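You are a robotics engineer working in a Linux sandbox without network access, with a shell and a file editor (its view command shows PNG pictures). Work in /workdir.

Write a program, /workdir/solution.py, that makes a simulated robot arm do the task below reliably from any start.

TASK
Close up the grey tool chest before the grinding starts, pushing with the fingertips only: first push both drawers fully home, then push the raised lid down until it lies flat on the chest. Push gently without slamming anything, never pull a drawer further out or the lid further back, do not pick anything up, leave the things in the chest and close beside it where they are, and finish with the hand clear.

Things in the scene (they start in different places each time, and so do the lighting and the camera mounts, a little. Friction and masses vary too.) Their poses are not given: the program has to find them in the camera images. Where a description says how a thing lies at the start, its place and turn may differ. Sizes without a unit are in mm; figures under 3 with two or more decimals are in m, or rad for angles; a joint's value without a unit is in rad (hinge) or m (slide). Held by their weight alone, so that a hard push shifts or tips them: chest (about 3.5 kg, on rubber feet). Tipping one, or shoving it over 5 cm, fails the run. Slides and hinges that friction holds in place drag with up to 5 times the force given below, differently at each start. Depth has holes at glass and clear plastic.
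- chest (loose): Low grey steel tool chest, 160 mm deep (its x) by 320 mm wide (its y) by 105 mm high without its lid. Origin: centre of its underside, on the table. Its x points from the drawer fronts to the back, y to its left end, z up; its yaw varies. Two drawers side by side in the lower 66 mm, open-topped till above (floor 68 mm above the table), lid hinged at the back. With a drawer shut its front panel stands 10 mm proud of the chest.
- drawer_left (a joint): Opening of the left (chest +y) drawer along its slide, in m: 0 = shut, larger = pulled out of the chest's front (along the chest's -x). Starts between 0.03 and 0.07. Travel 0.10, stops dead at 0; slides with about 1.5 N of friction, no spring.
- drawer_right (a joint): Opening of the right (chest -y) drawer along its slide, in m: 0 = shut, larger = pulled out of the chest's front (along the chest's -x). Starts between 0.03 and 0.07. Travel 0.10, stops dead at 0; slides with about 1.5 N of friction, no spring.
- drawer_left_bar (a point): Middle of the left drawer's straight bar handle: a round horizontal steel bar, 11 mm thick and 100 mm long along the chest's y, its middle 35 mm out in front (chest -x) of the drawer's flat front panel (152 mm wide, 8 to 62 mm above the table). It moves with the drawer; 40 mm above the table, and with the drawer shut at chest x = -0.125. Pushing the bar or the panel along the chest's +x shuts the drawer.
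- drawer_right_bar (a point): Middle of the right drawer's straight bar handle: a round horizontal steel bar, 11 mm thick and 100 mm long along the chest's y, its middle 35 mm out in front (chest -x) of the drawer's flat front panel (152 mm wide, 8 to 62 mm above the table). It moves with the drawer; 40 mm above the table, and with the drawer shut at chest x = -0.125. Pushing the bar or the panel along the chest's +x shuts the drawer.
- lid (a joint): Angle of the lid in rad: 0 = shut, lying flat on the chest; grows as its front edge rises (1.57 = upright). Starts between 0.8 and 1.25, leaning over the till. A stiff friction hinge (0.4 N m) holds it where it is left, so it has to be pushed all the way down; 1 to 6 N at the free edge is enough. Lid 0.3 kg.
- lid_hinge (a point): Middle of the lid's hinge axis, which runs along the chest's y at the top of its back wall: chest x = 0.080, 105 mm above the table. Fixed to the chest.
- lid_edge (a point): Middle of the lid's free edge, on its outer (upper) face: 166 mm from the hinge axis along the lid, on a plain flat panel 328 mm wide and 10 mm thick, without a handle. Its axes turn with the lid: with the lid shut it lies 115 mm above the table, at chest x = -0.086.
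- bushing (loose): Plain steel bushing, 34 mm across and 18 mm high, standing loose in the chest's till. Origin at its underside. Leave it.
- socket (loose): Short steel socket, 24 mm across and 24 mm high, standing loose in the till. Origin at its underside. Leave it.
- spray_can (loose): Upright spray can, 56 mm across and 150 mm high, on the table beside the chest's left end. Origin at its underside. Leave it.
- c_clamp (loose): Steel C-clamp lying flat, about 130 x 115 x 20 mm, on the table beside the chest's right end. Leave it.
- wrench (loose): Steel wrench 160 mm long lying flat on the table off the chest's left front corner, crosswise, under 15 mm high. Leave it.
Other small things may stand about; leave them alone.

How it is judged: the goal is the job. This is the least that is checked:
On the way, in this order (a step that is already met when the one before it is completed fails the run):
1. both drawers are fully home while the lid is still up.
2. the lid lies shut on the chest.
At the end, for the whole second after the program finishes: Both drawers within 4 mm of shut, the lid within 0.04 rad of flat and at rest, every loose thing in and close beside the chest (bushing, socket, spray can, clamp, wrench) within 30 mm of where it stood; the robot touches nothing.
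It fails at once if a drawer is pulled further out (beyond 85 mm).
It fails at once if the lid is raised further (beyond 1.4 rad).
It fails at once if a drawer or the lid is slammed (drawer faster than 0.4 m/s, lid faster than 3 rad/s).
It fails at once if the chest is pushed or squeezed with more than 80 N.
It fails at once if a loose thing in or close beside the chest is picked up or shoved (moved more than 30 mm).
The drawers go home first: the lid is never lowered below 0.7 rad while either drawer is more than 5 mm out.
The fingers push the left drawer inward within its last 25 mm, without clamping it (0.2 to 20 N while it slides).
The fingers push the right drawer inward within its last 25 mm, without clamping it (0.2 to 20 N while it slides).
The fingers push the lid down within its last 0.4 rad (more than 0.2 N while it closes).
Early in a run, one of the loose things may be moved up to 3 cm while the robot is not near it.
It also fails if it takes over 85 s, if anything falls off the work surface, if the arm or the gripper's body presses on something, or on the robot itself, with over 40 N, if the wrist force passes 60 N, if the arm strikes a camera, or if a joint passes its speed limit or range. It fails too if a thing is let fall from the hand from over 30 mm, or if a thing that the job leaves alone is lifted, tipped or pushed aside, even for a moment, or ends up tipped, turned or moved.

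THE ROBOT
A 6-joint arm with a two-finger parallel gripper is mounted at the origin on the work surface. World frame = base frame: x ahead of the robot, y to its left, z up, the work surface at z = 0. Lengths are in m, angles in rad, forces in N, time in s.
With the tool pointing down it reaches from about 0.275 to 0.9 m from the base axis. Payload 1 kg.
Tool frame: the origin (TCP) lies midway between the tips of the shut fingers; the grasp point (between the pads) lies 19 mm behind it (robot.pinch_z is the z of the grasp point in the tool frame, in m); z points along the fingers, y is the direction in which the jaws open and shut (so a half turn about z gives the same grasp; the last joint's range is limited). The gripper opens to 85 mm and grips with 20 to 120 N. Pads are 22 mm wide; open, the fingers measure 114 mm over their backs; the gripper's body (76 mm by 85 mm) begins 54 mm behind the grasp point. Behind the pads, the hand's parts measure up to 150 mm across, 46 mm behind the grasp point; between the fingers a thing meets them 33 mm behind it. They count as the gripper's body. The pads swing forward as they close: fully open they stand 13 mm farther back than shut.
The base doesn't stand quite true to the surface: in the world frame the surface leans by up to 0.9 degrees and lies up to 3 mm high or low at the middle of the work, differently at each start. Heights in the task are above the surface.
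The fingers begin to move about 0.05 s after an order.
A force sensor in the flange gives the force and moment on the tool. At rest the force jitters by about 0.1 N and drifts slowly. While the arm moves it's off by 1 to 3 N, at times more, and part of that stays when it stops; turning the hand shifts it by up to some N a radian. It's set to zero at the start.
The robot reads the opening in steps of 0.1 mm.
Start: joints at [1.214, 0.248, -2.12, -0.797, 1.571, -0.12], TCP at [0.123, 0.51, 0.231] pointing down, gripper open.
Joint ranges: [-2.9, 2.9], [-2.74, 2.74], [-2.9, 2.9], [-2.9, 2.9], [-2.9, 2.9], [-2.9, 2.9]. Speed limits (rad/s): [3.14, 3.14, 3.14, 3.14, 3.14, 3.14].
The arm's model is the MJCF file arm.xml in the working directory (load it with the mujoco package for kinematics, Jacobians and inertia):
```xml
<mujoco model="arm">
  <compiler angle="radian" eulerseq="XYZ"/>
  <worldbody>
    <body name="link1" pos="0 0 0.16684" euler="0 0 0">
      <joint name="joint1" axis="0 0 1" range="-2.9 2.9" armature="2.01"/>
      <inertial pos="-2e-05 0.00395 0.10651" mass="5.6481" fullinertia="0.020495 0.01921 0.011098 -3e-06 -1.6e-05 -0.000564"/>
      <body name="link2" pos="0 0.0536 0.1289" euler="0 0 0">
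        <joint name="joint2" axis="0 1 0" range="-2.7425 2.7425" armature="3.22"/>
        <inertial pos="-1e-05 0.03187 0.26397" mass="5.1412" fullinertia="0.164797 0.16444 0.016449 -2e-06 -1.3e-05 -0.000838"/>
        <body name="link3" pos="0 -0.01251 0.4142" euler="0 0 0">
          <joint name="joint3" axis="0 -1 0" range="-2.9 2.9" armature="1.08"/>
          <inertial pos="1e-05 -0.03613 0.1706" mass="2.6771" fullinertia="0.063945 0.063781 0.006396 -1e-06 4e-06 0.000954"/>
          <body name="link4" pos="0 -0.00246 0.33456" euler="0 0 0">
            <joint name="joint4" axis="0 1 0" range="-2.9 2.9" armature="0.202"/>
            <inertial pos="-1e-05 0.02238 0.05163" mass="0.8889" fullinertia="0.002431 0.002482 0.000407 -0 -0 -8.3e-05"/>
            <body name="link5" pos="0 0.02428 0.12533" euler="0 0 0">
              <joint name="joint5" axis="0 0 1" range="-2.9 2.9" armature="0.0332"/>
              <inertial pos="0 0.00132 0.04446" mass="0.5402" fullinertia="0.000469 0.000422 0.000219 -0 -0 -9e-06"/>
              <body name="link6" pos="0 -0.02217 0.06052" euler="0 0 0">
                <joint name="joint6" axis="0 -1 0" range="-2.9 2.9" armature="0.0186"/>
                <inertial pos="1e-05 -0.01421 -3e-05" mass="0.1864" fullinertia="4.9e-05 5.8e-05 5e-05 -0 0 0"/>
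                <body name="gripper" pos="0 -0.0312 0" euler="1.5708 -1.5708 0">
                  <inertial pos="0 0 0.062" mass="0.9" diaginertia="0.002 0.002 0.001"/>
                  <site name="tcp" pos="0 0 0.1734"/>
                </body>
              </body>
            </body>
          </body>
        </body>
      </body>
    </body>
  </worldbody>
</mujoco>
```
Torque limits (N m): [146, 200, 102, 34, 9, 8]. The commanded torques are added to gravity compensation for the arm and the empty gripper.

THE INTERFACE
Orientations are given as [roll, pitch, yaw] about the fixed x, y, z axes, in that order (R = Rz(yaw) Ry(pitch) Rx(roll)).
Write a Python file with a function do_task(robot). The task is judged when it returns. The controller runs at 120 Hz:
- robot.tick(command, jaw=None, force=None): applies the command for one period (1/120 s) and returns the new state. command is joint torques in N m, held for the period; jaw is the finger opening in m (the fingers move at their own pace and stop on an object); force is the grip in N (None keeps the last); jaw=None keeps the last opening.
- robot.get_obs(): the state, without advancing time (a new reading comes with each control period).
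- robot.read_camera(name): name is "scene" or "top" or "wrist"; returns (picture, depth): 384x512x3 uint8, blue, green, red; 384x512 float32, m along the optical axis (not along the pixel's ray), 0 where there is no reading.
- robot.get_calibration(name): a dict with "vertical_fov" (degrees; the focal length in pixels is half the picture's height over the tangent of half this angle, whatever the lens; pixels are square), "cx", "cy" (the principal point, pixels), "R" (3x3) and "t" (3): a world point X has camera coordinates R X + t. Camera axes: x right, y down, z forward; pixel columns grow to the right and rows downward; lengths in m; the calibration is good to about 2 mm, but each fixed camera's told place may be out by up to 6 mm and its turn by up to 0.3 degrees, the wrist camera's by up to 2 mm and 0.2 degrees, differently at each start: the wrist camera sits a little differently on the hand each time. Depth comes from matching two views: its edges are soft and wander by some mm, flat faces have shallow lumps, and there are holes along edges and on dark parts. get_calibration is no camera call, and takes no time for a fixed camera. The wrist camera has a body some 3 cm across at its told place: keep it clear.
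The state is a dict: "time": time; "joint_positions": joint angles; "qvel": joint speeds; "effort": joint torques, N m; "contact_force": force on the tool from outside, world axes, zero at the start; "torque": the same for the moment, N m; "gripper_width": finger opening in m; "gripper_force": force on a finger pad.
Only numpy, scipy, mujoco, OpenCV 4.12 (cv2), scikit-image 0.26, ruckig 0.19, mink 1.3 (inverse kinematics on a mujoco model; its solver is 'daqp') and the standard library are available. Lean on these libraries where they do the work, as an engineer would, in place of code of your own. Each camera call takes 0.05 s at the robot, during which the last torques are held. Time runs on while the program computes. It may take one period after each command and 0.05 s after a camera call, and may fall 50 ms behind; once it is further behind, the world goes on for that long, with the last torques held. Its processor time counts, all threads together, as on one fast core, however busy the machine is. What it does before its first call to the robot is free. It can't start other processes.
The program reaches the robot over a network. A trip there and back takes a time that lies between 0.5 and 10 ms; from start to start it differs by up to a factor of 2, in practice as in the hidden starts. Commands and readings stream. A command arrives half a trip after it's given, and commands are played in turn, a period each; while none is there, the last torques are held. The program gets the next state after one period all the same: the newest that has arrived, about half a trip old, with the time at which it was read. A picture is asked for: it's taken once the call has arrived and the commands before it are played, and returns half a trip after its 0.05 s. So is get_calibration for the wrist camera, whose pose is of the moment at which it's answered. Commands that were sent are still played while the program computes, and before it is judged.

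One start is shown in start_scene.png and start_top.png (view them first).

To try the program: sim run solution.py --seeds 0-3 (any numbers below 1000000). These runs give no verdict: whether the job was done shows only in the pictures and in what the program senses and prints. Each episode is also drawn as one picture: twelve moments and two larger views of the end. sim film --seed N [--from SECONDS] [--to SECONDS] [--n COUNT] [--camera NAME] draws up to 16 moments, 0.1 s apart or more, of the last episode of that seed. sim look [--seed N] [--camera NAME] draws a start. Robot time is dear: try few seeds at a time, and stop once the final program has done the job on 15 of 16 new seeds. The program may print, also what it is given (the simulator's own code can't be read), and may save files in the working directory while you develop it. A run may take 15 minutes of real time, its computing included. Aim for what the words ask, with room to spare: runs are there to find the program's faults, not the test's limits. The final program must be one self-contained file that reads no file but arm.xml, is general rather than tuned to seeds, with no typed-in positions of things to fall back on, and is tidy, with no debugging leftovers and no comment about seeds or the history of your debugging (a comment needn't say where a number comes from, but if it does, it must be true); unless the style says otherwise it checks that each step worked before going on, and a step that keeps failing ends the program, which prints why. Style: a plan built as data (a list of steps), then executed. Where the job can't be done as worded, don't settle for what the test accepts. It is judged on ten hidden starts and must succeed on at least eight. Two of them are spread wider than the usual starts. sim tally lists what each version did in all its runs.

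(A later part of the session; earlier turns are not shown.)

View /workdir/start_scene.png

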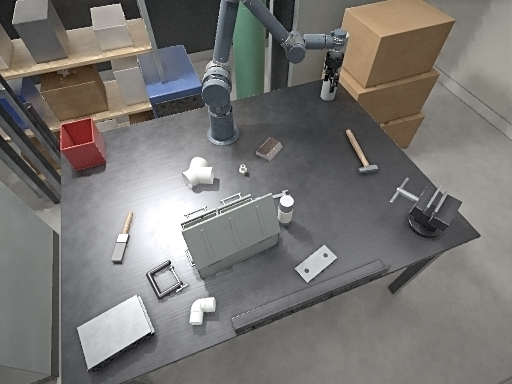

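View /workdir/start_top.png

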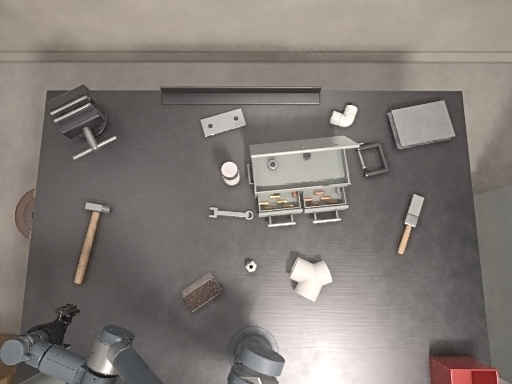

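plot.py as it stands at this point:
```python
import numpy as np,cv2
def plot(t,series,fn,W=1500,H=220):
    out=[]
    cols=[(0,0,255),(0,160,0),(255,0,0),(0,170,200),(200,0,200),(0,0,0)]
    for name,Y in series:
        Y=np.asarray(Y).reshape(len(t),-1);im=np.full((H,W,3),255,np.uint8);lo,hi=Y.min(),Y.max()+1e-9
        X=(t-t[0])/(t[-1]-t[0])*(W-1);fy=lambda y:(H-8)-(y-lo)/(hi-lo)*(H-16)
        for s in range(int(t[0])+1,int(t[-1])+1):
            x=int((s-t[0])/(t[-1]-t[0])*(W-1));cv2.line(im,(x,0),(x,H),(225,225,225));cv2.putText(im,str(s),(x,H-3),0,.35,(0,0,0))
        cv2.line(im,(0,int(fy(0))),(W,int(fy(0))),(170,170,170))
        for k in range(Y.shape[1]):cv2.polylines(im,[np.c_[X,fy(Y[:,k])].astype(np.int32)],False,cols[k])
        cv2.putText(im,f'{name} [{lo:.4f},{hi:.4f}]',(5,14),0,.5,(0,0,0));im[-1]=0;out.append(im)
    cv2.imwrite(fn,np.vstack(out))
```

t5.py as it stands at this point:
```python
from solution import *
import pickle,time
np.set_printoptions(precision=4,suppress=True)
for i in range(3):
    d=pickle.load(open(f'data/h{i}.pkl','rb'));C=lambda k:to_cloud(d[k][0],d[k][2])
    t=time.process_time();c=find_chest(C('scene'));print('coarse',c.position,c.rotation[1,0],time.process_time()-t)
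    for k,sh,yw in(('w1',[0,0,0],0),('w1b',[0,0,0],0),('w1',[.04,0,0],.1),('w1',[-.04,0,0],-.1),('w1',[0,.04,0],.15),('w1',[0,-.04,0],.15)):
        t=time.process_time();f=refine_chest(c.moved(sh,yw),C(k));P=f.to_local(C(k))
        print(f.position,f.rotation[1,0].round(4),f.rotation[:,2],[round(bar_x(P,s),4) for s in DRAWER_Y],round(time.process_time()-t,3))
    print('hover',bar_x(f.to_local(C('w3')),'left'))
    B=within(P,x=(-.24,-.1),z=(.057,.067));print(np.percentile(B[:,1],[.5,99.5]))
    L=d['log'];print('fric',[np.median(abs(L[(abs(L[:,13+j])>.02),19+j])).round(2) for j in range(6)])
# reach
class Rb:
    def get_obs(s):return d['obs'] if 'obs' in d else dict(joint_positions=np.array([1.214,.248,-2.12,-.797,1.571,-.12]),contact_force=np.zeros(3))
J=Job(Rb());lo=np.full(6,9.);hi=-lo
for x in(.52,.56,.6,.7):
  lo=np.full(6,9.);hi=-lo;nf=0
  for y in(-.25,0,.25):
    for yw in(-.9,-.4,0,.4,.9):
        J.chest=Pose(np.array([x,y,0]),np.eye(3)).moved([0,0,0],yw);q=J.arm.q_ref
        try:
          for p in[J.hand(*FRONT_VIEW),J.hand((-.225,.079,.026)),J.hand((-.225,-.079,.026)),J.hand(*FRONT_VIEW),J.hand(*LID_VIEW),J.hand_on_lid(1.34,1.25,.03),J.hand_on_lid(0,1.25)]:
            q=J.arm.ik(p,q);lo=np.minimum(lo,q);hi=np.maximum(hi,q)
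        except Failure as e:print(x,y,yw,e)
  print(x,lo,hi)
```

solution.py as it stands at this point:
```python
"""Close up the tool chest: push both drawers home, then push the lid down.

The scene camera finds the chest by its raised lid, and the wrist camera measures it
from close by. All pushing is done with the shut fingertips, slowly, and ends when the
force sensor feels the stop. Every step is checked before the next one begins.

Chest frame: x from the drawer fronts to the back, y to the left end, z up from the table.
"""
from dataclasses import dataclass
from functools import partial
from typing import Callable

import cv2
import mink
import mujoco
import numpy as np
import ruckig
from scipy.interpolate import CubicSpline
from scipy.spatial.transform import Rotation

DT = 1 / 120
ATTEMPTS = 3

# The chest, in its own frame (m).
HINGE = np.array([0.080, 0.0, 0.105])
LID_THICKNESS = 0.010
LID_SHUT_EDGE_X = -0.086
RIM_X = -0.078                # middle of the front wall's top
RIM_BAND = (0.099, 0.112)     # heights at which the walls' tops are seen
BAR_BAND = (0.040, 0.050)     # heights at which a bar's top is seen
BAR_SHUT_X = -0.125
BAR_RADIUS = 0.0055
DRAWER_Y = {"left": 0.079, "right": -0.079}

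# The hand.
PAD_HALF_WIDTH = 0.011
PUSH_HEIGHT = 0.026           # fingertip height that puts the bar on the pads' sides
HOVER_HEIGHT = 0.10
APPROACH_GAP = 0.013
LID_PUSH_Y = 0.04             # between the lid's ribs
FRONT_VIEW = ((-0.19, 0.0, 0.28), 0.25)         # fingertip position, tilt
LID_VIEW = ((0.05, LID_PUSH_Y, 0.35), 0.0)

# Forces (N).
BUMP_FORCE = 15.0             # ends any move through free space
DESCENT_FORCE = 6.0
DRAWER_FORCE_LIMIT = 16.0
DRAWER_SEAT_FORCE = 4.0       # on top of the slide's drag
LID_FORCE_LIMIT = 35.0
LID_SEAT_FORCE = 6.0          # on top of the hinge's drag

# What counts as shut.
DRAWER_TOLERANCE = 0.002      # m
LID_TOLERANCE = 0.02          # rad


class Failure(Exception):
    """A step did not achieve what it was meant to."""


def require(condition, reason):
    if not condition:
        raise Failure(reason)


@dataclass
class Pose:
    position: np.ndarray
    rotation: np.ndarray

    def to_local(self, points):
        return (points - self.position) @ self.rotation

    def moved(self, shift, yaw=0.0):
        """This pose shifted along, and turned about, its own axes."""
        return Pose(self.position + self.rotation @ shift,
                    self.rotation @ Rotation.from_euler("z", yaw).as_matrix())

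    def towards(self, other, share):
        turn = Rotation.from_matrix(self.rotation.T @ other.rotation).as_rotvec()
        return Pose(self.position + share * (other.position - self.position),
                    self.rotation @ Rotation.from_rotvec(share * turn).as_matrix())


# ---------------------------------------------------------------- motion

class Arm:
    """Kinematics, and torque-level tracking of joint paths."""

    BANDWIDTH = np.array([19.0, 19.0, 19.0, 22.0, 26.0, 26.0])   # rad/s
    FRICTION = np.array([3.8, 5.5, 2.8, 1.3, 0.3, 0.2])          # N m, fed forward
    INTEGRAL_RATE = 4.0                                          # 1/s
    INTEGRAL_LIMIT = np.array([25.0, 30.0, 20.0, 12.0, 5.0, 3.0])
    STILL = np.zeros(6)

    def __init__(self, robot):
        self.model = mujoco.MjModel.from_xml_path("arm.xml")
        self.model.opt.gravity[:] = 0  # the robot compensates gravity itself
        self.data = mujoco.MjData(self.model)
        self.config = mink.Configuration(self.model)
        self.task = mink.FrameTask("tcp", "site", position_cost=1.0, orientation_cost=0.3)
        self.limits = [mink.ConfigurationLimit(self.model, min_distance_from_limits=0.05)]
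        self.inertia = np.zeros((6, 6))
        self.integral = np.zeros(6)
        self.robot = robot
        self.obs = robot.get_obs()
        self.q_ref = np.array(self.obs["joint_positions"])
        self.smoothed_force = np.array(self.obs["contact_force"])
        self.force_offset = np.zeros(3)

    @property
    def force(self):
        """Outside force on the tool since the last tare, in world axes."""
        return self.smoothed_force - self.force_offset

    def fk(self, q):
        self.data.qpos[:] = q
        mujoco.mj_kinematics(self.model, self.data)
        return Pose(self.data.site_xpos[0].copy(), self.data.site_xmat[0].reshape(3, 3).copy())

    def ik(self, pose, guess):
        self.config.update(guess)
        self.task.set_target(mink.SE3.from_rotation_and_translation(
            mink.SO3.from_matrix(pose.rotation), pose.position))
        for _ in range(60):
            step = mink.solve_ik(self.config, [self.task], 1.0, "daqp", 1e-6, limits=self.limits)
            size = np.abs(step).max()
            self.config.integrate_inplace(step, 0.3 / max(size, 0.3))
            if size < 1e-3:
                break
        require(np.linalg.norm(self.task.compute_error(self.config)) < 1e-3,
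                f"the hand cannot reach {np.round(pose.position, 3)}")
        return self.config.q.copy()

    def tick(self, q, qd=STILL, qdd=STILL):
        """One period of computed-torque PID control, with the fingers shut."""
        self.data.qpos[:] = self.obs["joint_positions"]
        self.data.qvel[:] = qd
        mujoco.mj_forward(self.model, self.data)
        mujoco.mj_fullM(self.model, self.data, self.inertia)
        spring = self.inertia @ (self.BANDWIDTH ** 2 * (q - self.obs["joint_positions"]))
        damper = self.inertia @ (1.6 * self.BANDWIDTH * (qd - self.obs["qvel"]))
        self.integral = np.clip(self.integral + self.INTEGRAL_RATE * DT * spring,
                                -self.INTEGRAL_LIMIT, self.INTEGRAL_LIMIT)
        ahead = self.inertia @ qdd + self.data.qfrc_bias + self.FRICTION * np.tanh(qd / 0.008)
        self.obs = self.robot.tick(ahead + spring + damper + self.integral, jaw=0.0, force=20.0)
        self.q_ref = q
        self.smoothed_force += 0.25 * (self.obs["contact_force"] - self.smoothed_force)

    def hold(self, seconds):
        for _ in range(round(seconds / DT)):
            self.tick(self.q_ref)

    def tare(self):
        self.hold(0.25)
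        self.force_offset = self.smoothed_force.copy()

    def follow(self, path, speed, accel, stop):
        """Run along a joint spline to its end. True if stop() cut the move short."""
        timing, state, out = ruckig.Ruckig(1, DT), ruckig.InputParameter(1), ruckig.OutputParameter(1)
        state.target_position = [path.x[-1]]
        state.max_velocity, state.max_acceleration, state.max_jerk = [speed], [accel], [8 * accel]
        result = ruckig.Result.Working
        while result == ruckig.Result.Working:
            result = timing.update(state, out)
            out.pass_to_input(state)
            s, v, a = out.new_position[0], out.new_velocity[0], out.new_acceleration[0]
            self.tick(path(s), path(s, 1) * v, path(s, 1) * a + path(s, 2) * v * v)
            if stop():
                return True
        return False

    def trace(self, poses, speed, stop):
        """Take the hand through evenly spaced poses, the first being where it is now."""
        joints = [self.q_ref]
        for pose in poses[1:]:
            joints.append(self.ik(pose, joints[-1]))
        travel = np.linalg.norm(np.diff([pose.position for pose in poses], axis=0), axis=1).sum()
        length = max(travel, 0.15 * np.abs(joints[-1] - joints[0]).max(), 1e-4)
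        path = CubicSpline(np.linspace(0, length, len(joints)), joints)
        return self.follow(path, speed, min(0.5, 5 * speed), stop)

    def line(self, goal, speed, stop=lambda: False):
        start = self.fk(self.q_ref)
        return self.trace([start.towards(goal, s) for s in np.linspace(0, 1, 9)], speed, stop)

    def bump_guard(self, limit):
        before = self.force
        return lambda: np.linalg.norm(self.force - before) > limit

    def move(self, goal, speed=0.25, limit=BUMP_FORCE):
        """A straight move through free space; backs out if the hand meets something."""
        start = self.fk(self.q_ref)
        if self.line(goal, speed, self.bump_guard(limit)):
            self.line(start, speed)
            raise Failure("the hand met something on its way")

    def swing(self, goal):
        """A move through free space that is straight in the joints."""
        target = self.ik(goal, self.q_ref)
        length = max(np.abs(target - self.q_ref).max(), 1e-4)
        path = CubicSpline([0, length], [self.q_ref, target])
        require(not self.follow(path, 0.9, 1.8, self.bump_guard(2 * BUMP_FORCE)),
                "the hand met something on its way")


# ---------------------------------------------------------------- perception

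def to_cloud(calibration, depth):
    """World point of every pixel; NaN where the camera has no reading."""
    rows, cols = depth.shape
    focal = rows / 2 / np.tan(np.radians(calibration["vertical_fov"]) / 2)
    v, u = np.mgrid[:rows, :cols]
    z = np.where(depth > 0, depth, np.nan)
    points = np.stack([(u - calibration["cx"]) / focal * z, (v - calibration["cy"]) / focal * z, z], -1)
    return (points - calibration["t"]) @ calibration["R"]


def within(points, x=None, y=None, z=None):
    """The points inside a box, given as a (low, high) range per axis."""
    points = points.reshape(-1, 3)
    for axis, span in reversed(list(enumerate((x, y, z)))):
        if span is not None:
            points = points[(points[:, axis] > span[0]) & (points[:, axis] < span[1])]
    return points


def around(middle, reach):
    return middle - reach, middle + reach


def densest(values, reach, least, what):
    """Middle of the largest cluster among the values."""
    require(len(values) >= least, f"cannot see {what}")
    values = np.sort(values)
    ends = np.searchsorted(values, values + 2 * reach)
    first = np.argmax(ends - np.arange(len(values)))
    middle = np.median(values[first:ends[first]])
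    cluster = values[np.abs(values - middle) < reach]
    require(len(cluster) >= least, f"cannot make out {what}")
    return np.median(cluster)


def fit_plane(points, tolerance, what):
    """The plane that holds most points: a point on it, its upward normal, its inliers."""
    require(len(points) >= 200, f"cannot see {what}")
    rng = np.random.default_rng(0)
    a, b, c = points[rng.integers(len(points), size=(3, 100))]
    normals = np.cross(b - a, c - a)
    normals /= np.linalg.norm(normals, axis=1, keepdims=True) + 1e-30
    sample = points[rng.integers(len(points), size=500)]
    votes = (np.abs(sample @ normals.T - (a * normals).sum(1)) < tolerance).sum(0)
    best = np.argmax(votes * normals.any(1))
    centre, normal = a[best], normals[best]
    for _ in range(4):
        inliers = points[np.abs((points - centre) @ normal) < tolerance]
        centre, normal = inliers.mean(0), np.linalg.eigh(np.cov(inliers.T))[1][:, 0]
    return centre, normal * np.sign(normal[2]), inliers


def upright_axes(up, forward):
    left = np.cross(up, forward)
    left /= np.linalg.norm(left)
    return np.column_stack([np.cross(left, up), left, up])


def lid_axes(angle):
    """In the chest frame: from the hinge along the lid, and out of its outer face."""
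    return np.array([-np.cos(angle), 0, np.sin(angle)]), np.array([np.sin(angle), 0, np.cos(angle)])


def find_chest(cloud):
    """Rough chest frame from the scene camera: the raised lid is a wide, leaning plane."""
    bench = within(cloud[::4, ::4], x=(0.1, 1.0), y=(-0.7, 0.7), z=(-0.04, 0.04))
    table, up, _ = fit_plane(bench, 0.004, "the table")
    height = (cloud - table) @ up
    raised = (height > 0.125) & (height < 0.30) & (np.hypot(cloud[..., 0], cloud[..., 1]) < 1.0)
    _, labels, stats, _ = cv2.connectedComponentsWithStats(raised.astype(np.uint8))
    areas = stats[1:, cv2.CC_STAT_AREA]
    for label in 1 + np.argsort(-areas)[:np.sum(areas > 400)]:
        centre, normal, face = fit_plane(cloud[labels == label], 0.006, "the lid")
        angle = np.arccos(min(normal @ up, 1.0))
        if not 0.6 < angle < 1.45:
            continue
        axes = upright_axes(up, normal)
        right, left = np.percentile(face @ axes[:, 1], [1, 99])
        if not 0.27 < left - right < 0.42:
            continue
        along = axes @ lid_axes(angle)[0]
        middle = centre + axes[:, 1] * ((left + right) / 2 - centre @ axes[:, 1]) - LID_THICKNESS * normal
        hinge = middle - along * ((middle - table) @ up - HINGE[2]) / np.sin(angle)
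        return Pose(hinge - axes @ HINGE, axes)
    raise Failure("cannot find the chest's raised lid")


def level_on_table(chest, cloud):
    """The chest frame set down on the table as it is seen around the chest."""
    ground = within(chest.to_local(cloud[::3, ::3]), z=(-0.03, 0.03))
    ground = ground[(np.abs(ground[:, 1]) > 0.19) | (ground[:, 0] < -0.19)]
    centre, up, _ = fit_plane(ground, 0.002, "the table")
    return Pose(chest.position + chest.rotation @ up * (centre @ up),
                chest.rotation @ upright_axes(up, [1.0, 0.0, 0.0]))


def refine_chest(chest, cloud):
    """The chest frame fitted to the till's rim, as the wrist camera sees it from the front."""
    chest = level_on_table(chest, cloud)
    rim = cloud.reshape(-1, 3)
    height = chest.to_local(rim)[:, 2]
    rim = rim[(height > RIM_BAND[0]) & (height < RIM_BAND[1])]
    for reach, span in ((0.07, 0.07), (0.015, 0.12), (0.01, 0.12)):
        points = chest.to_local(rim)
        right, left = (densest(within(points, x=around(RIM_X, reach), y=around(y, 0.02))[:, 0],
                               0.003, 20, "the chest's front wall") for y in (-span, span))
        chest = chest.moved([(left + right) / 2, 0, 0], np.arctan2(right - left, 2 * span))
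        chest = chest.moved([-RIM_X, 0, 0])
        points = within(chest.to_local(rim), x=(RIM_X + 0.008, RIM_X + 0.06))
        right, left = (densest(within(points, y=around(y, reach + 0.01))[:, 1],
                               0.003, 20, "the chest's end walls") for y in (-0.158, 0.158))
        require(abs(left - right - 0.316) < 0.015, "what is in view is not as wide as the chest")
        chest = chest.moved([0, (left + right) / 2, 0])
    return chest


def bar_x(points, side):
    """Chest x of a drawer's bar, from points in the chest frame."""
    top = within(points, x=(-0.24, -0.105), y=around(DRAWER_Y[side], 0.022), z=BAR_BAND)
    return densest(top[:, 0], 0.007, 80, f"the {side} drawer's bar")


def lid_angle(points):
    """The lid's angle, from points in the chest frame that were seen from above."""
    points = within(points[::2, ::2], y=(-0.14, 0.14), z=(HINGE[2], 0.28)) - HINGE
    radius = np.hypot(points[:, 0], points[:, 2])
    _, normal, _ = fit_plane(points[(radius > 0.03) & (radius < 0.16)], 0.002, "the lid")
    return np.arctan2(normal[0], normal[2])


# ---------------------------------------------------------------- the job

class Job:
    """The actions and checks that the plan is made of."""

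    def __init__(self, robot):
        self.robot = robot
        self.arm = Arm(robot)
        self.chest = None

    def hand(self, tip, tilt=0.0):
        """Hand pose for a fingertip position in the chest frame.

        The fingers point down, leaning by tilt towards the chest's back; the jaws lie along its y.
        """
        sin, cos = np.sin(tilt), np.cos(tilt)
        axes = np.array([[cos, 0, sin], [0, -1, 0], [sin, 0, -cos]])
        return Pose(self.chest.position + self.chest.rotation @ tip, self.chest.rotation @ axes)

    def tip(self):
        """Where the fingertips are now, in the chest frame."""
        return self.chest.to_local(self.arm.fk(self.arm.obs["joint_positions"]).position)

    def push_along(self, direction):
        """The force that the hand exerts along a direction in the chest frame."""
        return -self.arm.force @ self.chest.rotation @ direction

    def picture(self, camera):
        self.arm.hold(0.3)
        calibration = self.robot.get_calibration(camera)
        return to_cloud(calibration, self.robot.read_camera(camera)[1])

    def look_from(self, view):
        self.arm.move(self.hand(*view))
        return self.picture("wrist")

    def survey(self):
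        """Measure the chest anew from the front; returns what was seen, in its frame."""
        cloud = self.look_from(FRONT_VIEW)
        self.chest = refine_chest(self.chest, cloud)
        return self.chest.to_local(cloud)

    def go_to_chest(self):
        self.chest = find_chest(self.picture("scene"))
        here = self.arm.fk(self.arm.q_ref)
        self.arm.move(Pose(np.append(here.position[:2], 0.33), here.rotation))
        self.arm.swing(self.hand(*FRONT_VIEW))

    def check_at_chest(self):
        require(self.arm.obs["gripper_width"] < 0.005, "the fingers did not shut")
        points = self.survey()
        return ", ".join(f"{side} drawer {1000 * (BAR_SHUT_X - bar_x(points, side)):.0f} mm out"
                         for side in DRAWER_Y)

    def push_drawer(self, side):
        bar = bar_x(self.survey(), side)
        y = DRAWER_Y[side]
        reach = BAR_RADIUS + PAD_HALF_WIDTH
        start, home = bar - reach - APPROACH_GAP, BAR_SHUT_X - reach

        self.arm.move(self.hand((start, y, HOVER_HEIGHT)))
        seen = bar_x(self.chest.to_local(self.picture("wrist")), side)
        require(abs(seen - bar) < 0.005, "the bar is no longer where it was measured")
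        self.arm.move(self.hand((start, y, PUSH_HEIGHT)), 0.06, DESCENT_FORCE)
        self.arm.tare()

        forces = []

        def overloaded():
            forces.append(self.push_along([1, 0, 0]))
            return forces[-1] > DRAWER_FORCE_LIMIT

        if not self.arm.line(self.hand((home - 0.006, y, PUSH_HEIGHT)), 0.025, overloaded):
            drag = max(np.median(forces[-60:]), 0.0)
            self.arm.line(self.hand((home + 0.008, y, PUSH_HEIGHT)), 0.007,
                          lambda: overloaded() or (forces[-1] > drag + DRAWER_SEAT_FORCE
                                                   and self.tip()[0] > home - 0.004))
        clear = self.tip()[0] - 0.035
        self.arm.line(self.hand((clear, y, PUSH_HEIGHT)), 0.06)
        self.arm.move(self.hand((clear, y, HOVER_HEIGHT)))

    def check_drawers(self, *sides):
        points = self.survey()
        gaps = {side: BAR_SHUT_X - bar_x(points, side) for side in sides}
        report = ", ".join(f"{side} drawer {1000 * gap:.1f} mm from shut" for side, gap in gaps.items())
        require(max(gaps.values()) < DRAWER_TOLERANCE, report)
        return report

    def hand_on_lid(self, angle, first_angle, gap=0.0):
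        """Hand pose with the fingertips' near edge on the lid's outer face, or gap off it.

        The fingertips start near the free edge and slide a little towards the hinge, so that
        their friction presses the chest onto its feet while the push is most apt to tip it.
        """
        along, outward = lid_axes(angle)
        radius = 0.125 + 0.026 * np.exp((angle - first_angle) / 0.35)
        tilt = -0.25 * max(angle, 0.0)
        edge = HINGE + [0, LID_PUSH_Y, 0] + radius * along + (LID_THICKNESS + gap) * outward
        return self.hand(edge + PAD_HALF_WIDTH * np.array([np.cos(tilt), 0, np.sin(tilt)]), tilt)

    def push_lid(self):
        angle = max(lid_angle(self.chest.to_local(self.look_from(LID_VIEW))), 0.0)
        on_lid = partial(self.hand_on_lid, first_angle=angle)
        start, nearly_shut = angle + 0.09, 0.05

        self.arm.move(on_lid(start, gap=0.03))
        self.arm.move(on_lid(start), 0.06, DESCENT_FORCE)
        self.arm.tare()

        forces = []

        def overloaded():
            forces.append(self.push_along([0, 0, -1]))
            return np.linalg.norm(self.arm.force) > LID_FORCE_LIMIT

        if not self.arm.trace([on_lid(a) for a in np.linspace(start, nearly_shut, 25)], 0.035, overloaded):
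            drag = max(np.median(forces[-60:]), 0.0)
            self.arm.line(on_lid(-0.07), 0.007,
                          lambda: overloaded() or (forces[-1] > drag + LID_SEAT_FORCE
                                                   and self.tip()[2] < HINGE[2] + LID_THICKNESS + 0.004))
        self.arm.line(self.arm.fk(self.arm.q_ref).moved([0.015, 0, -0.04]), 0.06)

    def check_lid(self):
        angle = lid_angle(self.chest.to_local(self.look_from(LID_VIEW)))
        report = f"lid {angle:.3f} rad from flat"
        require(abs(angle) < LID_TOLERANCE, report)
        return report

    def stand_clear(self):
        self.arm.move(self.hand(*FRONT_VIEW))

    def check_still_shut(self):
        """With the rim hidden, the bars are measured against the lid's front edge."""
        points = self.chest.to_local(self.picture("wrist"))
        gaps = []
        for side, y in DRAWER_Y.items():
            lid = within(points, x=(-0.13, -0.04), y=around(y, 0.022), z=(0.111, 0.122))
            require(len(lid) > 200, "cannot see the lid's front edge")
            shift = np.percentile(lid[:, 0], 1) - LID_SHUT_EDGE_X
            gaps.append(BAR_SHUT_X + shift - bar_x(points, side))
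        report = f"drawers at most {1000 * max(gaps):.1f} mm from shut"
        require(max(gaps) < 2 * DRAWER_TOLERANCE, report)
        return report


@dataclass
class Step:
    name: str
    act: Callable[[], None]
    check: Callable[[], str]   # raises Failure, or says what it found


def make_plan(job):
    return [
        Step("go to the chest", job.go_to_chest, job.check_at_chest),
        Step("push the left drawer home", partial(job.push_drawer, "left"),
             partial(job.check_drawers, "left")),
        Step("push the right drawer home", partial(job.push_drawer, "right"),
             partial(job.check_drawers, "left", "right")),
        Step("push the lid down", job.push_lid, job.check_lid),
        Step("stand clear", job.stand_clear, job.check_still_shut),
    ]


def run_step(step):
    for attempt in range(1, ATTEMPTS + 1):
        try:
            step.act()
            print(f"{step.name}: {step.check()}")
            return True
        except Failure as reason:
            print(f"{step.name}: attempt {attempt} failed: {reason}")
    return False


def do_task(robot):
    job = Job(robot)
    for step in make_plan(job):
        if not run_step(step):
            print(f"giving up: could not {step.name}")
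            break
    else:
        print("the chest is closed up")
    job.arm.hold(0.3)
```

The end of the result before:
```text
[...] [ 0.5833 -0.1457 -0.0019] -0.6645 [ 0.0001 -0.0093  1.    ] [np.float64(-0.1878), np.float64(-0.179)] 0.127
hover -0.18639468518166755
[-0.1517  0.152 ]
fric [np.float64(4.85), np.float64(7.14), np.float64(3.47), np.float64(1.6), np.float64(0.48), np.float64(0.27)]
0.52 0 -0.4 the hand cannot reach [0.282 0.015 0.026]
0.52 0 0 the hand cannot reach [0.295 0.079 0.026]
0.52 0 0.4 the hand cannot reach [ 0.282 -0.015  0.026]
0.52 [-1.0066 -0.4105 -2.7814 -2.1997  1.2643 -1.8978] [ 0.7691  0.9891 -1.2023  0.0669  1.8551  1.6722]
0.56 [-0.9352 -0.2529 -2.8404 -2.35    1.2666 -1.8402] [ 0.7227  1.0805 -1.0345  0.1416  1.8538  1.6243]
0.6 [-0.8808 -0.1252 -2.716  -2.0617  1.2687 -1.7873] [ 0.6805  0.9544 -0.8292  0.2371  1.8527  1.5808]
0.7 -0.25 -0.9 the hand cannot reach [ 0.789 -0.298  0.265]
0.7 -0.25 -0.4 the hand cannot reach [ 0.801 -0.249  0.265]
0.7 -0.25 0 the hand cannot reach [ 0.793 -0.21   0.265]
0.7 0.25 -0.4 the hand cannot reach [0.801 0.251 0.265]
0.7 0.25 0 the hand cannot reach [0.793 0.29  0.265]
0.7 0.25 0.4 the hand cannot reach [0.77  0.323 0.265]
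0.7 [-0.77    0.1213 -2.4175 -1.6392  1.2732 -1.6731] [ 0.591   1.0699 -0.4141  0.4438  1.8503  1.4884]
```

```bash
cd /workdir; python - <<'E'
s=open('solution.py').read()
s=s.replace('''    def push_drawer(self, side):
        bar = bar_x(self.survey(), side)
        y = DRAWER_Y[side]
''','''    def hand_at_drawer(self, side, x, z=PUSH_HEIGHT):
        """Upright, except near the base, where leaning outwards spares the elbow's range."""
        tip = (x, DRAWER_Y[side], z)
        distance = np.linalg.norm(self.hand(tip).position[:2])
        return self.hand(tip, -np.clip(4.0 * (0.35 - distance), 0.0, 0.3))

    def push_drawer(self, side):
        bar = bar_x(self.survey(), side)
        at = partial(self.hand_at_drawer, side)
''')
for a,b in (("self.hand((start, y, HOVER_HEIGHT))","at(start, HOVER_HEIGHT)"),("self.hand((start, y, PUSH_HEIGHT))","at(start)"),("self.hand((home - 0.006, y, PUSH_HEIGHT))","at(home - 0.006)"),("self.hand((home + 0.008, y, PUSH_HEIGHT))","at(home + 0.008)"),("self.hand((clear, y, PUSH_HEIGHT))","at(clear)"),("self.hand((clear, y, HOVER_HEIGHT))","at(clear, HOVER_HEIGHT)"),("tilt = -0.25 *","tilt = -0.15 *")):
    assert a in s; s=s.replace(a,b)
open('solution.py','w').write(s)
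E
sed -i 's/J.hand((-.225,.079,.026)),J.hand((-.225,-.079,.026))/J.hand_at_drawer("left",-.225),J.hand_at_drawer("right",-.225)/' t5.py; python t5.py | tail -8
cat > devtail.py <<'E'

import pickle,os
_do=do_task
def do_task(robot):
    log=[];J=[];ch=[]
    i0=Job.__init__
    def ini(s,r): i0(s,r);J.append(s)
    Job.__init__=ini
    t0=Arm.tick
    def tk(s,q,*a,**k):
        t0(s,q,*a,**k);log.append((s.obs['time'],q,s.obs['joint_positions'],s.force,J[0].chest))
    Arm.tick=tk
    sv=Job.survey
    def survey(s):
        p=sv(s);ch.append(np.r_[s.chest.position,np.arctan2(s.chest.rotation[1,0],s.chest.rotation[0,0])]);return p
    Job.survey=survey
    la=lid_angle
    def la2(p):
        a=la(p);print('  lid',round(a,3));return a
    globals()['lid_angle']=la2
    try:_do(robot)
    finally:
        print('  chest',np.round(ch[0],3),'max shift',np.abs(np.array(ch)-ch[0]).max(0).round(4))
        i=0
        while os.path.exists(f'data/r{i}.pkl'): i+=1
        pickle.dump([(t,q,qm,f,None if c is None else (c.position,c.rotation)) for t,q,qm,f,c in log],open(f'data/r{i}.pkl','wb'));print('  log',i)
E
cat > pl.py <<'E'
import sys,pickle
from solution import *
from plot import plot
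class Rb:
    def get_obs(s):return dict(joint_positions=np.zeros(6),contact_force=np.zeros(3))
A=Arm(Rb());ims=[]
for k in sys.argv[1:]:
    L=[l for l in pickle.load(open(f'data/r{k}.pkl','rb')) if l[4] is not None]
    t=np.array([l[0] for l in L]);loc=lambda l,q:Pose(*l[4]).to_local(A.fk(q).position)
    P=np.array([loc(l,l[2]) for l in L]);Pr=np.array([loc(l,l[1]) for l in L]);F=np.array([-l[3]@l[4][1] for l in L])
    plot(t,([('tip',P)] if len(sys.argv)<4 else [])+[('err',P-Pr),('F',F)],'a.png',W=1900,H=230);ims.append(cv2.imread('a.png'))
cv2.imwrite('a.png',np.vstack(ims))
E
cat solution.py devtail.py > dev.py; sim run dev.py --seeds 0-1
```

```text
[ 0.5833 -0.1457 -0.0019] -0.6645 [ 0.0001 -0.0093  1.    ] [np.float64(-0.1878), np.float64(-0.179)] 0.158
hover -0.18639468518166755
[-0.1517  0.152 ]
fric [np.float64(4.85), np.float64(7.14), np.float64(3.47), np.float64(1.6), np.float64(0.48), np.float64(0.27)]
0.52 [-1.0066 -0.4105 -2.7942 -2.1673  1.322  -1.8978] [ 0.7691  0.9713 -1.374  -0.1667  1.8206  1.6722]
0.56 [-0.9352 -0.2529 -2.7778 -2.1024  1.3211 -1.8402] [ 0.7227  0.9359 -1.2204 -0.104   1.8198  1.6243]
0.6 [-0.8808 -0.1252 -2.716  -2.0617  1.3208 -1.7873] [ 0.6805  0.9544 -1.0447 -0.0277  1.8185  1.5808]
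0.7 [-0.77    0.1213 -2.4175 -1.6392  1.3216 -1.6731] [ 0.591   1.112  -0.3231  0.3301  1.8195  1.4884]
seed 0: ran (44.16 s)
  peaks (forces smoothed over 0.04 s; joint_speed as a share of its limit): {'wrist_N': 16.99, 'joint_speed': 0.34}
  printed:
    go to the chest: left drawer 57 mm out, right drawer 49 mm out
    push the left drawer home: left drawer -1.1 mm from shut
    push the right drawer home: left drawer -1.1 mm from shut, right drawer -0.2 mm from shut
      lid 0.938
      lid 0.0
    push the lid down: lid 0.000 rad from flat
    stand clear: drawers at most 2.2 mm from shut
    the chest is closed up
      chest [ 0.61  -0.004  0.003 -0.232] max shift [0.0003 0.0004 0.0001 0.0016]
      log 0
seed 1: ran (44.8 s)
  peaks (forces smoothed over 0.04 s; joint_speed as a share of its limit): {'wrist_N': 16.26, 'joint_speed': 0.35}
  printed:
    go to the chest: left drawer 61 mm out, right drawer 54 mm out
    push the left drawer home: left drawer -0.5 mm from shut
    push the right drawer home: left drawer 0.3 mm from shut, right drawer -0.8 mm from shut
      lid 1.212
      lid -0.0
    push the lid down: lid -0.000 rad from flat
    stand clear: drawers at most 2.3 mm from shut
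    the chest is closed up
      chest [ 0.597  0.158 -0.001 -0.027] max shift [0.0003 0.0002 0.     0.0025]
      log 1
seed 0 drawn, picture: /workdir/pics/film_9_0.png
seed 1 drawn, picture: /workdir/pics/film_9_1.png
2 run
```

```bash
cd /workdir; python pl.py 0 1
```

View /workdir/a.png

View /workdir/pics/film_9_1.png

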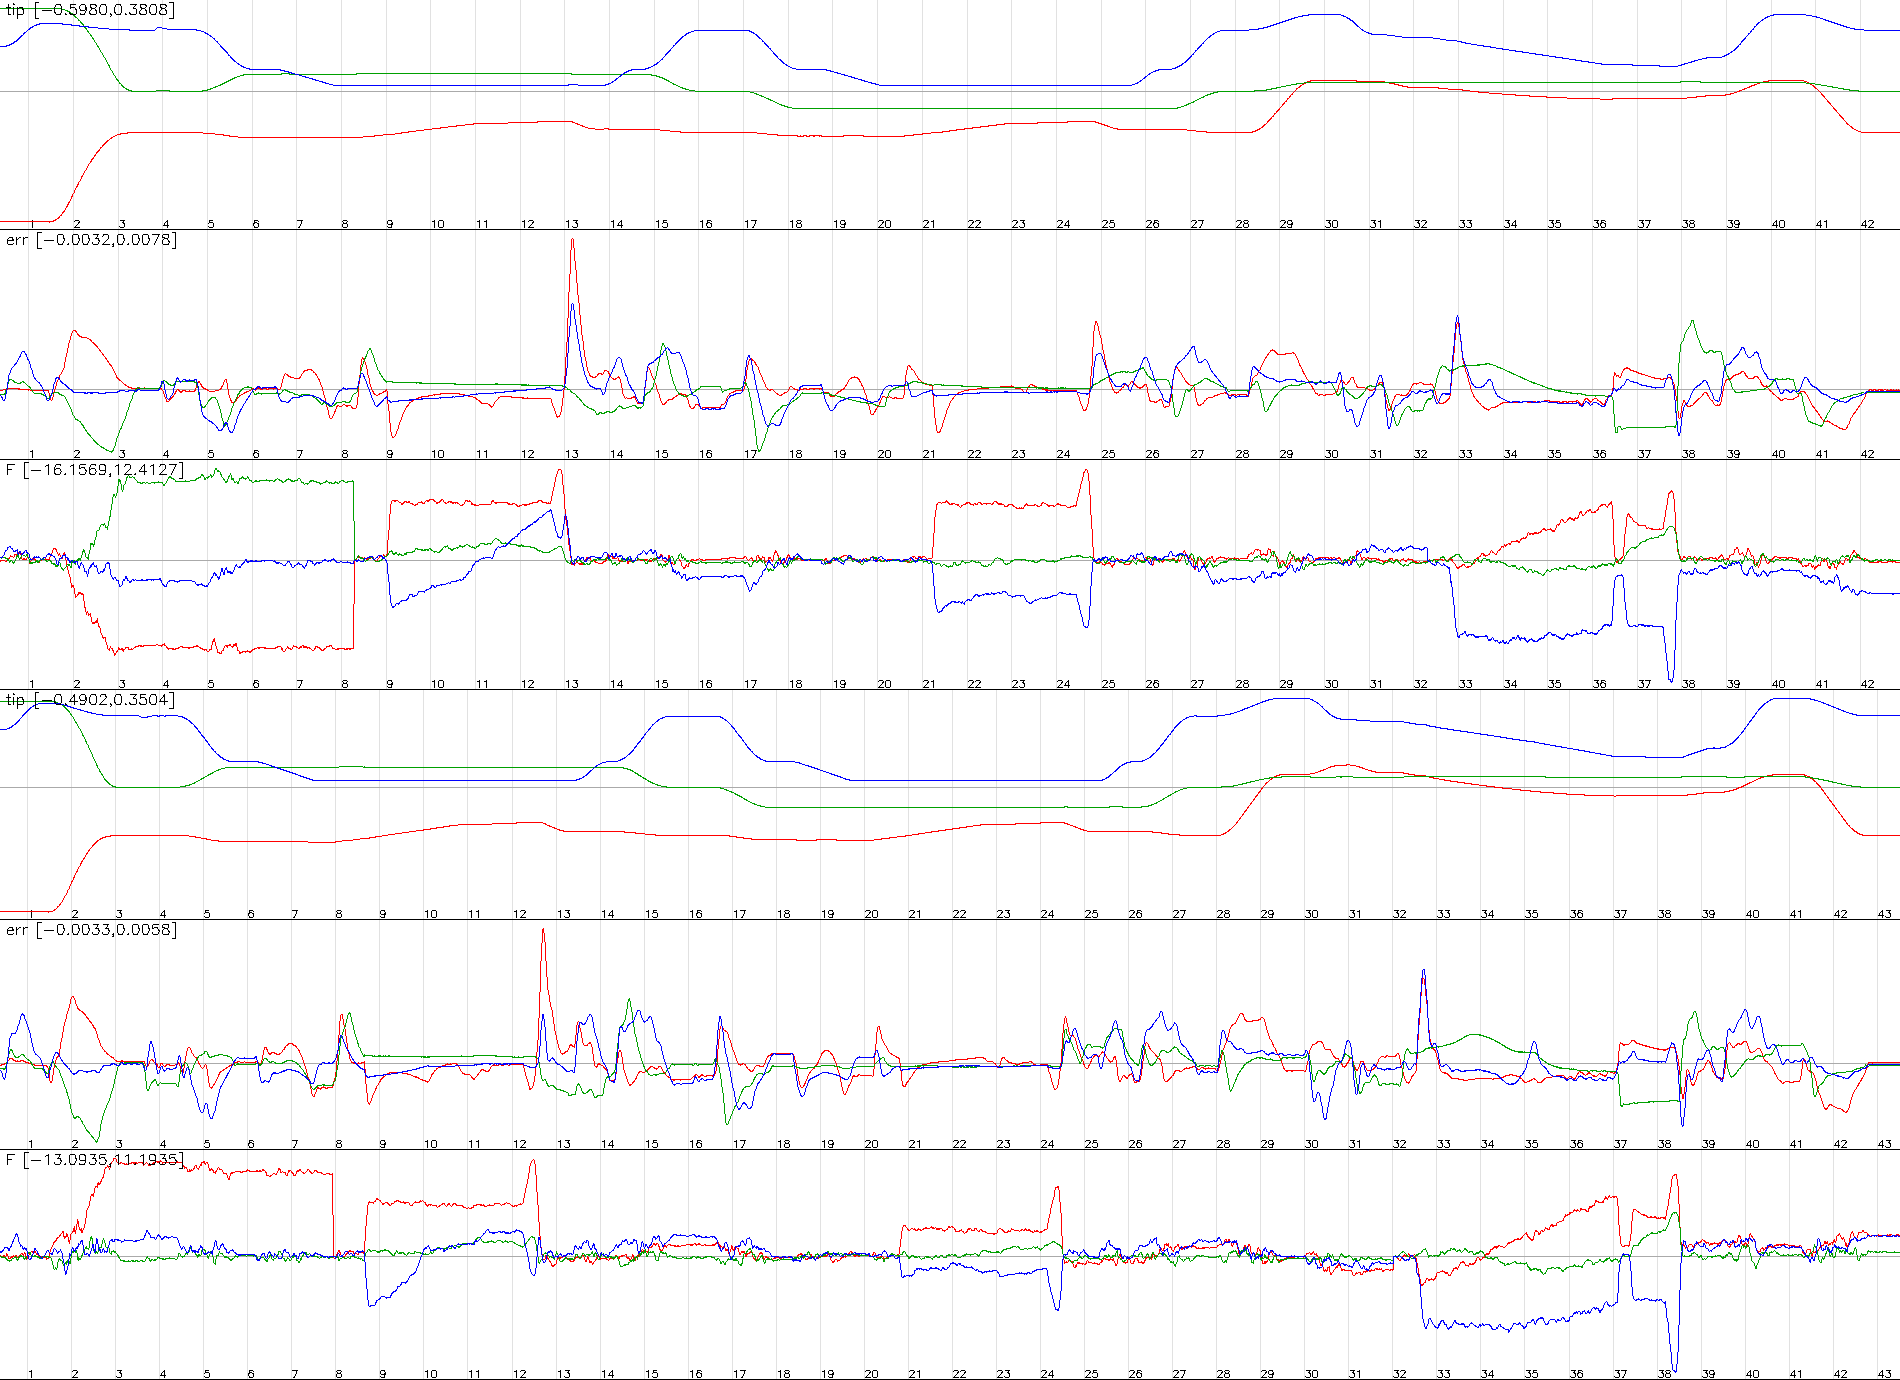

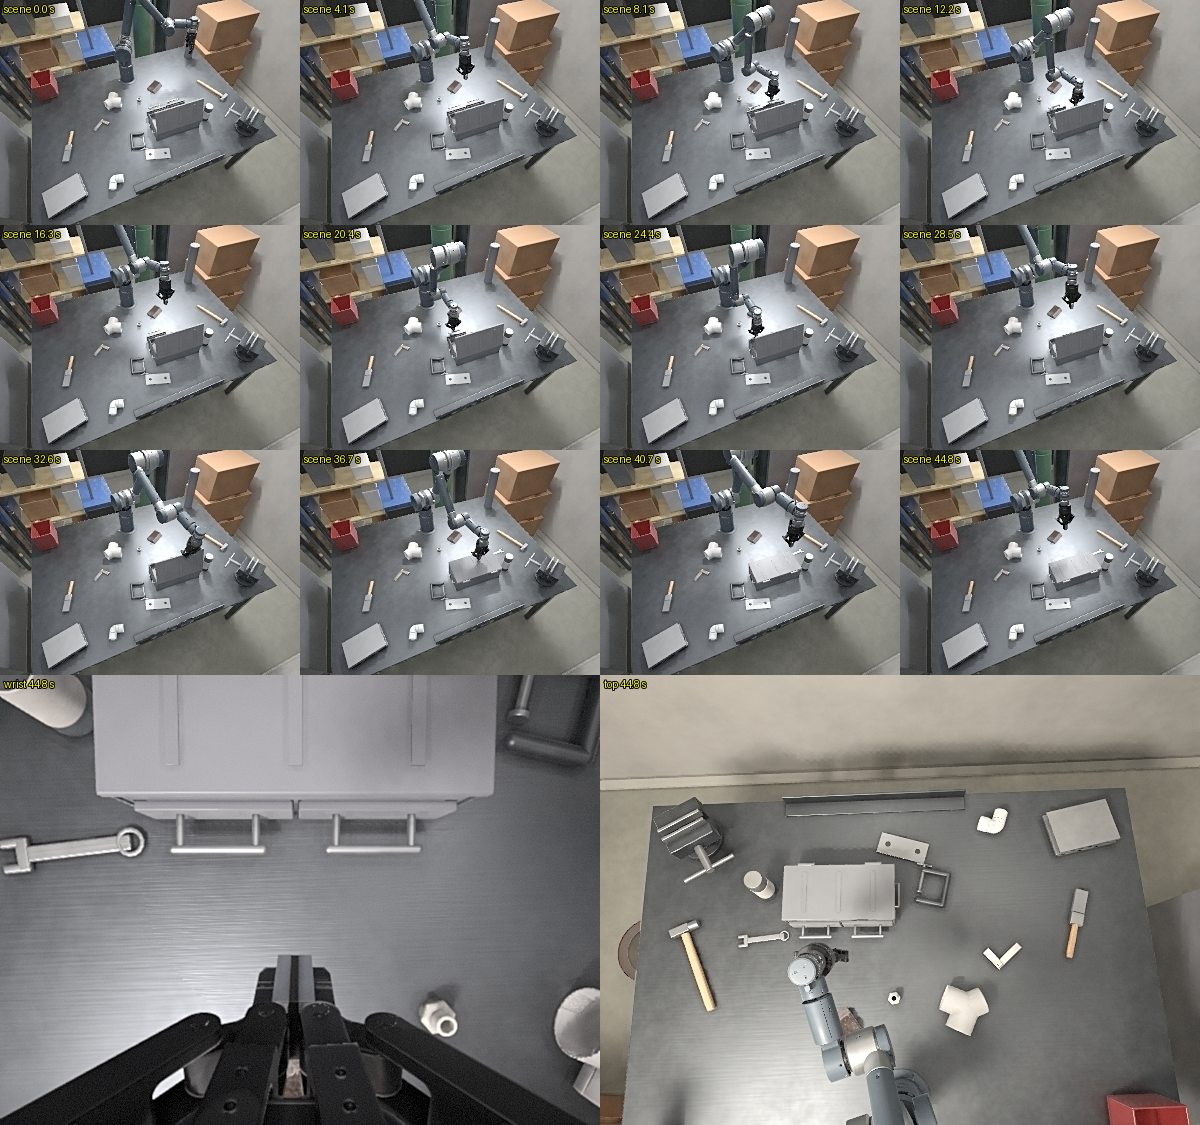

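```bash
cd /workdir; cat > t6.py <<'E'
import pickle
from solution import *
np.set_printoptions(precision=4,suppress=True,linewidth=200)
class Rb:
    def get_obs(s):return dict(joint_positions=np.zeros(6),contact_force=np.zeros(3))
A=Arm(Rb())
L=pickle.load(open('data/r0.pkl','rb'))
for l in [l for l in L if 36.25<l[0]<36.65][::2]:
    c=Pose(*l[4]);print(round(l[0],3),c.to_local(A.fk(l[1]).position),c.to_local(A.fk(l[2]).position),l[2]-l[1],(-l[3]@c.rotation).round(1))
for k in (0,1):
  L=pickle.load(open(f'data/r{k}.pkl','rb'));t=np.array([l[0] for l in L]);print([(round(a,2),round(b,3)) for a,b in zip(t.tolist(),np.diff(t).tolist()) if b>.02])
  P=np.array([Pose(*l[4]).to_local(A.fk(l[2]).position) for l in L if l[4]]);print('max x low',P[P[:,2]<.04][:,0].max(),'min z lid',P[(P[:,0]>-.06)][:,2].min())
E
python t6.py
```

```text
36.258 [-0.0352  0.04    0.1236] [-0.0359  0.0397  0.1227] [-0.0001  0.0006 -0.0013  0.0002 -0.0003 -0.001 ] [ 7.5 -0.6 -8.5]
36.275 [-0.0352  0.04    0.1232] [-0.0359  0.0397  0.1223] [-0.0002  0.0006 -0.0012  0.0001 -0.0003 -0.001 ] [ 7.5 -0.5 -8.6]
36.292 [-0.0353  0.04    0.1228] [-0.0359  0.0397  0.122 ] [-0.0003  0.0006 -0.0011  0.0001 -0.0002 -0.0011] [ 7.4 -0.5 -8.5]
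36.308 [-0.0353  0.04    0.1224] [-0.0358  0.0397  0.1218] [-0.0003  0.0005 -0.001   0.     -0.0001 -0.0012] [ 7.3 -0.5 -8.5]
36.325 [-0.0353  0.04    0.1222] [-0.0357  0.0397  0.1216] [-0.0004  0.0004 -0.0009 -0.     -0.0001 -0.0012] [ 7.2 -0.6 -8.4]
36.342 [-0.0353  0.04    0.1219] [-0.0357  0.0397  0.1215] [-0.0004  0.0003 -0.0008 -0.0001 -0.0001 -0.0012] [ 7.3 -0.5 -8.6]
36.358 [-0.0354  0.04    0.1217] [-0.0357  0.0397  0.1213] [-0.0004  0.0003 -0.0007 -0.     -0.0001 -0.0013] [ 7.4 -0.4 -8.5]
36.375 [-0.0354  0.04    0.1216] [-0.0356  0.0397  0.1212] [-0.0004  0.0002 -0.0006 -0.     -0.0001 -0.0013] [ 7.6 -0.3 -8.7]
36.392 [-0.0354  0.04    0.1214] [-0.0357  0.0397  0.1211] [-0.0005  0.0001 -0.0006  0.0001 -0.     -0.0013] [ 7.7 -0.3 -8.6]
36.408 [-0.0354  0.04    0.1214] [-0.0357  0.0397  0.1211] [-0.0005  0.     -0.0006  0.0003 -0.     -0.0013] [ 7.8 -0.4 -8.5]
36.425 [-0.0354  0.04    0.1213] [-0.0357  0.0397  0.1211] [-0.0005 -0.     -0.0005  0.0005 -0.     -0.0013] [ 8.  -0.4 -8.6]
36.442 [-0.0354  0.04    0.1213] [-0.0356  0.0396  0.1211] [-0.0005 -0.0001 -0.0004  0.0005 -0.0002 -0.0013] [ 7.2 -0.5 -7.7]
36.458 [-0.0354  0.04    0.1213] [-0.0352  0.0394  0.1212] [-0.0005  0.0001  0.0001 -0.     -0.0015 -0.0013] [ 5.  -0.7 -5.5]
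36.475 [-0.0354  0.04    0.1213] [-0.0348  0.0389  0.1213] [-0.0007  0.0004  0.0007 -0.0003 -0.0036 -0.0014] [ 2.6 -0.5 -4. ]
36.492 [-0.0354  0.04    0.1213] [-0.0345  0.0385  0.1213] [-0.0011  0.0006  0.001  -0.0003 -0.0045 -0.0014] [ 1.2 -0.3 -3.1]
36.508 [-0.0354  0.04    0.1213] [-0.0346  0.038   0.1213] [-0.0014  0.0005  0.0008 -0.0002 -0.0058 -0.0014] [ 0.4 -0.  -2.5]
36.525 [-0.0354  0.04    0.1213] [-0.0347  0.0378  0.1212] [-0.0014  0.0005  0.0005 -0.0001 -0.0064 -0.0013] [-0.   0.3 -2.1]
36.542 [-0.0354  0.04    0.1212] [-0.0347  0.0378  0.1212] [-0.0013  0.0004  0.0004 -0.0003 -0.0068 -0.0014] [-0.1  0.2 -2. ]
36.558 [-0.0354  0.04    0.1212] [-0.0346  0.0379  0.1213] [-0.0011  0.0004  0.0006 -0.0001 -0.007  -0.0014] [-0.1  0.2 -1.9]
36.575 [-0.0354  0.04    0.1212] [-0.0347  0.0381  0.1213] [-0.0009  0.0004  0.0006 -0.0001 -0.0065 -0.0014] [ 0.  -0.1 -1.9]
36.592 [-0.0354  0.04    0.1212] [-0.0347  0.0381  0.1212] [-0.0008  0.0003  0.0006  0.     -0.0065 -0.0014] [ 0.1 -0.3 -2. ]
36.608 [-0.0354  0.04    0.1212] [-0.0348  0.0381  0.1212] [-0.0009  0.0002  0.0006  0.0001 -0.0065 -0.0013] [ 0.2 -0.3 -1.9]
36.625 [-0.0354  0.04    0.1211] [-0.0347  0.0381  0.1212] [-0.001   0.0002  0.0006  0.0002 -0.0063 -0.0013] [ 0.3 -0.4 -1.9]
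36.642 [-0.0354  0.04    0.1211] [-0.0347  0.038   0.1212] [-0.001   0.0002  0.0007  0.0001 -0.0064 -0.0014] [ 0.4 -0.3 -1.9]
[(0.3, 0.058), (3.83, 0.067), (4.62, 0.067), (6.4, 0.067), (16.38, 0.067), (16.85, 0.067), (18.62, 0.058), (28.17, 0.067), (30.17, 0.067), (40.5, 0.067), (42.5, 0.067)]
max x low -0.13858258378639632 min z lid 0.11477932085866001
[(0.3, 0.075), (3.51, 0.075), (4.26, 0.075), (6.05, 0.075), (15.97, 0.075), (16.45, 0.075), (18.23, 0.075), (27.88, 0.075), (29.88, 0.075), (41.12, 0.075), (43.13, 0.067)]
max x low -0.13940656315370023 min z lid 0.11528511582018962
```

```bash
cd /workdir; python - <<'E'
s=open('solution.py').read()
def rep(a,b):
    global s
    assert s.count(a)==1,a; s=s.replace(a,b)
rep('''    def bump_guard(self, limit):
        before = self.force
        return lambda: np.linalg.norm(self.force - before) > limit
''','''    def bump_guard(self, limit):
        """A stop test for a sudden force; the sensor's slow shift as the hand turns passes it."""
        level = self.force

        def bumped():
            level[:] += (self.force - level) * DT / 0.4
            return np.linalg.norm(self.force - level) > limit

        return bumped
''')
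rep("self.bump_guard(2 * BUMP_FORCE)","self.bump_guard(BUMP_FORCE)")
rep("at(home + 0.008)","at(home + 0.013)")
rep("on_lid(-0.07)","on_lid(-0.09)")
rep('''            lid = within(points, x=(-0.13, -0.04), y=around(y, 0.022), z=(0.111, 0.122))
            require(len(lid) > 200, "cannot see the lid's front edge")
            shift = np.percentile(lid[:, 0], 1) - LID_SHUT_EDGE_X
''','''            face = within(points, x=(-0.13, -0.04), y=around(y, 0.04), z=(0.100, 0.111))
            shift = densest(face[:, 0], 0.004, 20, "the lid's front edge") - LID_SHUT_EDGE_X
''')
open('solution.py','w').write(s)
s=open('devtail.py').read()
rep("    la=lid_angle\n","""    pc=Job.picture;last=[0]
    def pic(s,c):
        p=pc(s,c);last[0]=(p,s.chest);return p
    Job.picture=pic
    bg=Arm.bump_guard;mx={}
    def bg2(s,lim):
        g=bg(s,lim);lev=[c.cell_contents for c in g.__closure__ if isinstance(c.cell_contents,np.ndarray)][0]
        def h():
            r=g();mx[lim]=max(mx.get(lim,0),round(float(np.linalg.norm(s.force-lev)),1));return r
        return h
    Arm.bump_guard=bg2
    la=lid_angle
""")
rep("print('  log',i)","print('  log',i,'guards',mx);np.save(f'data/last{i}.npy',last[0][1].to_local(last[0][0]).astype(np.float32))")
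open('devtail.py','w').write(s)
E
cat solution.py devtail.py > dev.py; sim run dev.py --seeds 2-5
```

```text
seed 2: ran (44.79 s)
  peaks (forces smoothed over 0.04 s; joint_speed as a share of its limit): {'wrist_N': 17.3, 'joint_speed': 0.32}
  printed:
    go to the chest: left drawer 62 mm out, right drawer 54 mm out
    push the left drawer home: left drawer -1.1 mm from shut
    push the right drawer home: left drawer -1.4 mm from shut, right drawer -1.4 mm from shut
      lid 0.982
      lid -0.002
    push the lid down: lid -0.002 rad from flat
    stand clear: drawers at most 2.2 mm from shut
    the chest is closed up
      chest [ 0.583 -0.146 -0.002 -0.728] max shift [0.0002 0.0002 0.     0.0026]
      log 5 guards {15.0: 2.6, 6.0: 0.9}
seed 3: ran (44.94 s)
  peaks (forces smoothed over 0.04 s; joint_speed as a share of its limit): {'wrist_N': 18.33, 'joint_speed': 0.29}
  printed:
    go to the chest: left drawer 65 mm out, right drawer 37 mm out
    push the left drawer home: left drawer -1.3 mm from shut
    push the right drawer home: left drawer -0.7 mm from shut, right drawer -0.5 mm from shut
      lid 1.083
      lid -0.0
    push the lid down: lid -0.000 rad from flat
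    stand clear: drawers at most 1.7 mm from shut
    the chest is closed up
      chest [ 0.622 -0.12  -0.     0.281] max shift [0.0004 0.0001 0.     0.0037]
      log 3 guards {15.0: 2.6, 6.0: 0.9}
seed 4: ran (43.58 s)
  peaks (forces smoothed over 0.04 s; joint_speed as a share of its limit): {'wrist_N': 14.78, 'joint_speed': 0.32}
  printed:
    go to the chest: left drawer 52 mm out, right drawer 40 mm out
    push the left drawer home: left drawer -0.2 mm from shut
    push the right drawer home: left drawer -1.1 mm from shut, right drawer -0.1 mm from shut
      lid 1.217
      lid -0.001
    push the lid down: lid -0.001 rad from flat
    stand clear: drawers at most 1.5 mm from shut
    the chest is closed up
      chest [ 0.6    0.081  0.002 -0.352] max shift [0.     0.0003 0.0001 0.0023]
      log 4 guards {15.0: 3.5, 6.0: 1.1}
seed 5: ran (41.68 s)
  peaks (forces smoothed over 0.04 s; joint_speed as a share of its limit): {'wrist_N': 18.62, 'joint_speed': 0.34}
  printed:
    go to the chest: left drawer 47 mm out, right drawer 37 mm out
    push the left drawer home: left drawer -0.5 mm from shut
    push the right drawer home: left drawer -0.2 mm from shut, right drawer -1.2 mm from shut
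      lid 0.945
      lid 0.0
    push the lid down: lid 0.000 rad from flat
    stand clear: drawers at most 2.0 mm from shut
    the chest is closed up
      chest [ 0.622  0.158  0.001 -0.244] max shift [0.0004 0.0002 0.     0.001 ]
      log 2 guards {15.0: 3.4, 6.0: 1.1}
seed 2 drawn, picture: /workdir/pics/film_13_2.png
seed 3 drawn, picture: /workdir/pics/film_13_3.png
seed 4 drawn, picture: /workdir/pics/film_13_4.png
seed 5 drawn, picture: /workdir/pics/film_13_5.png
4 run
```

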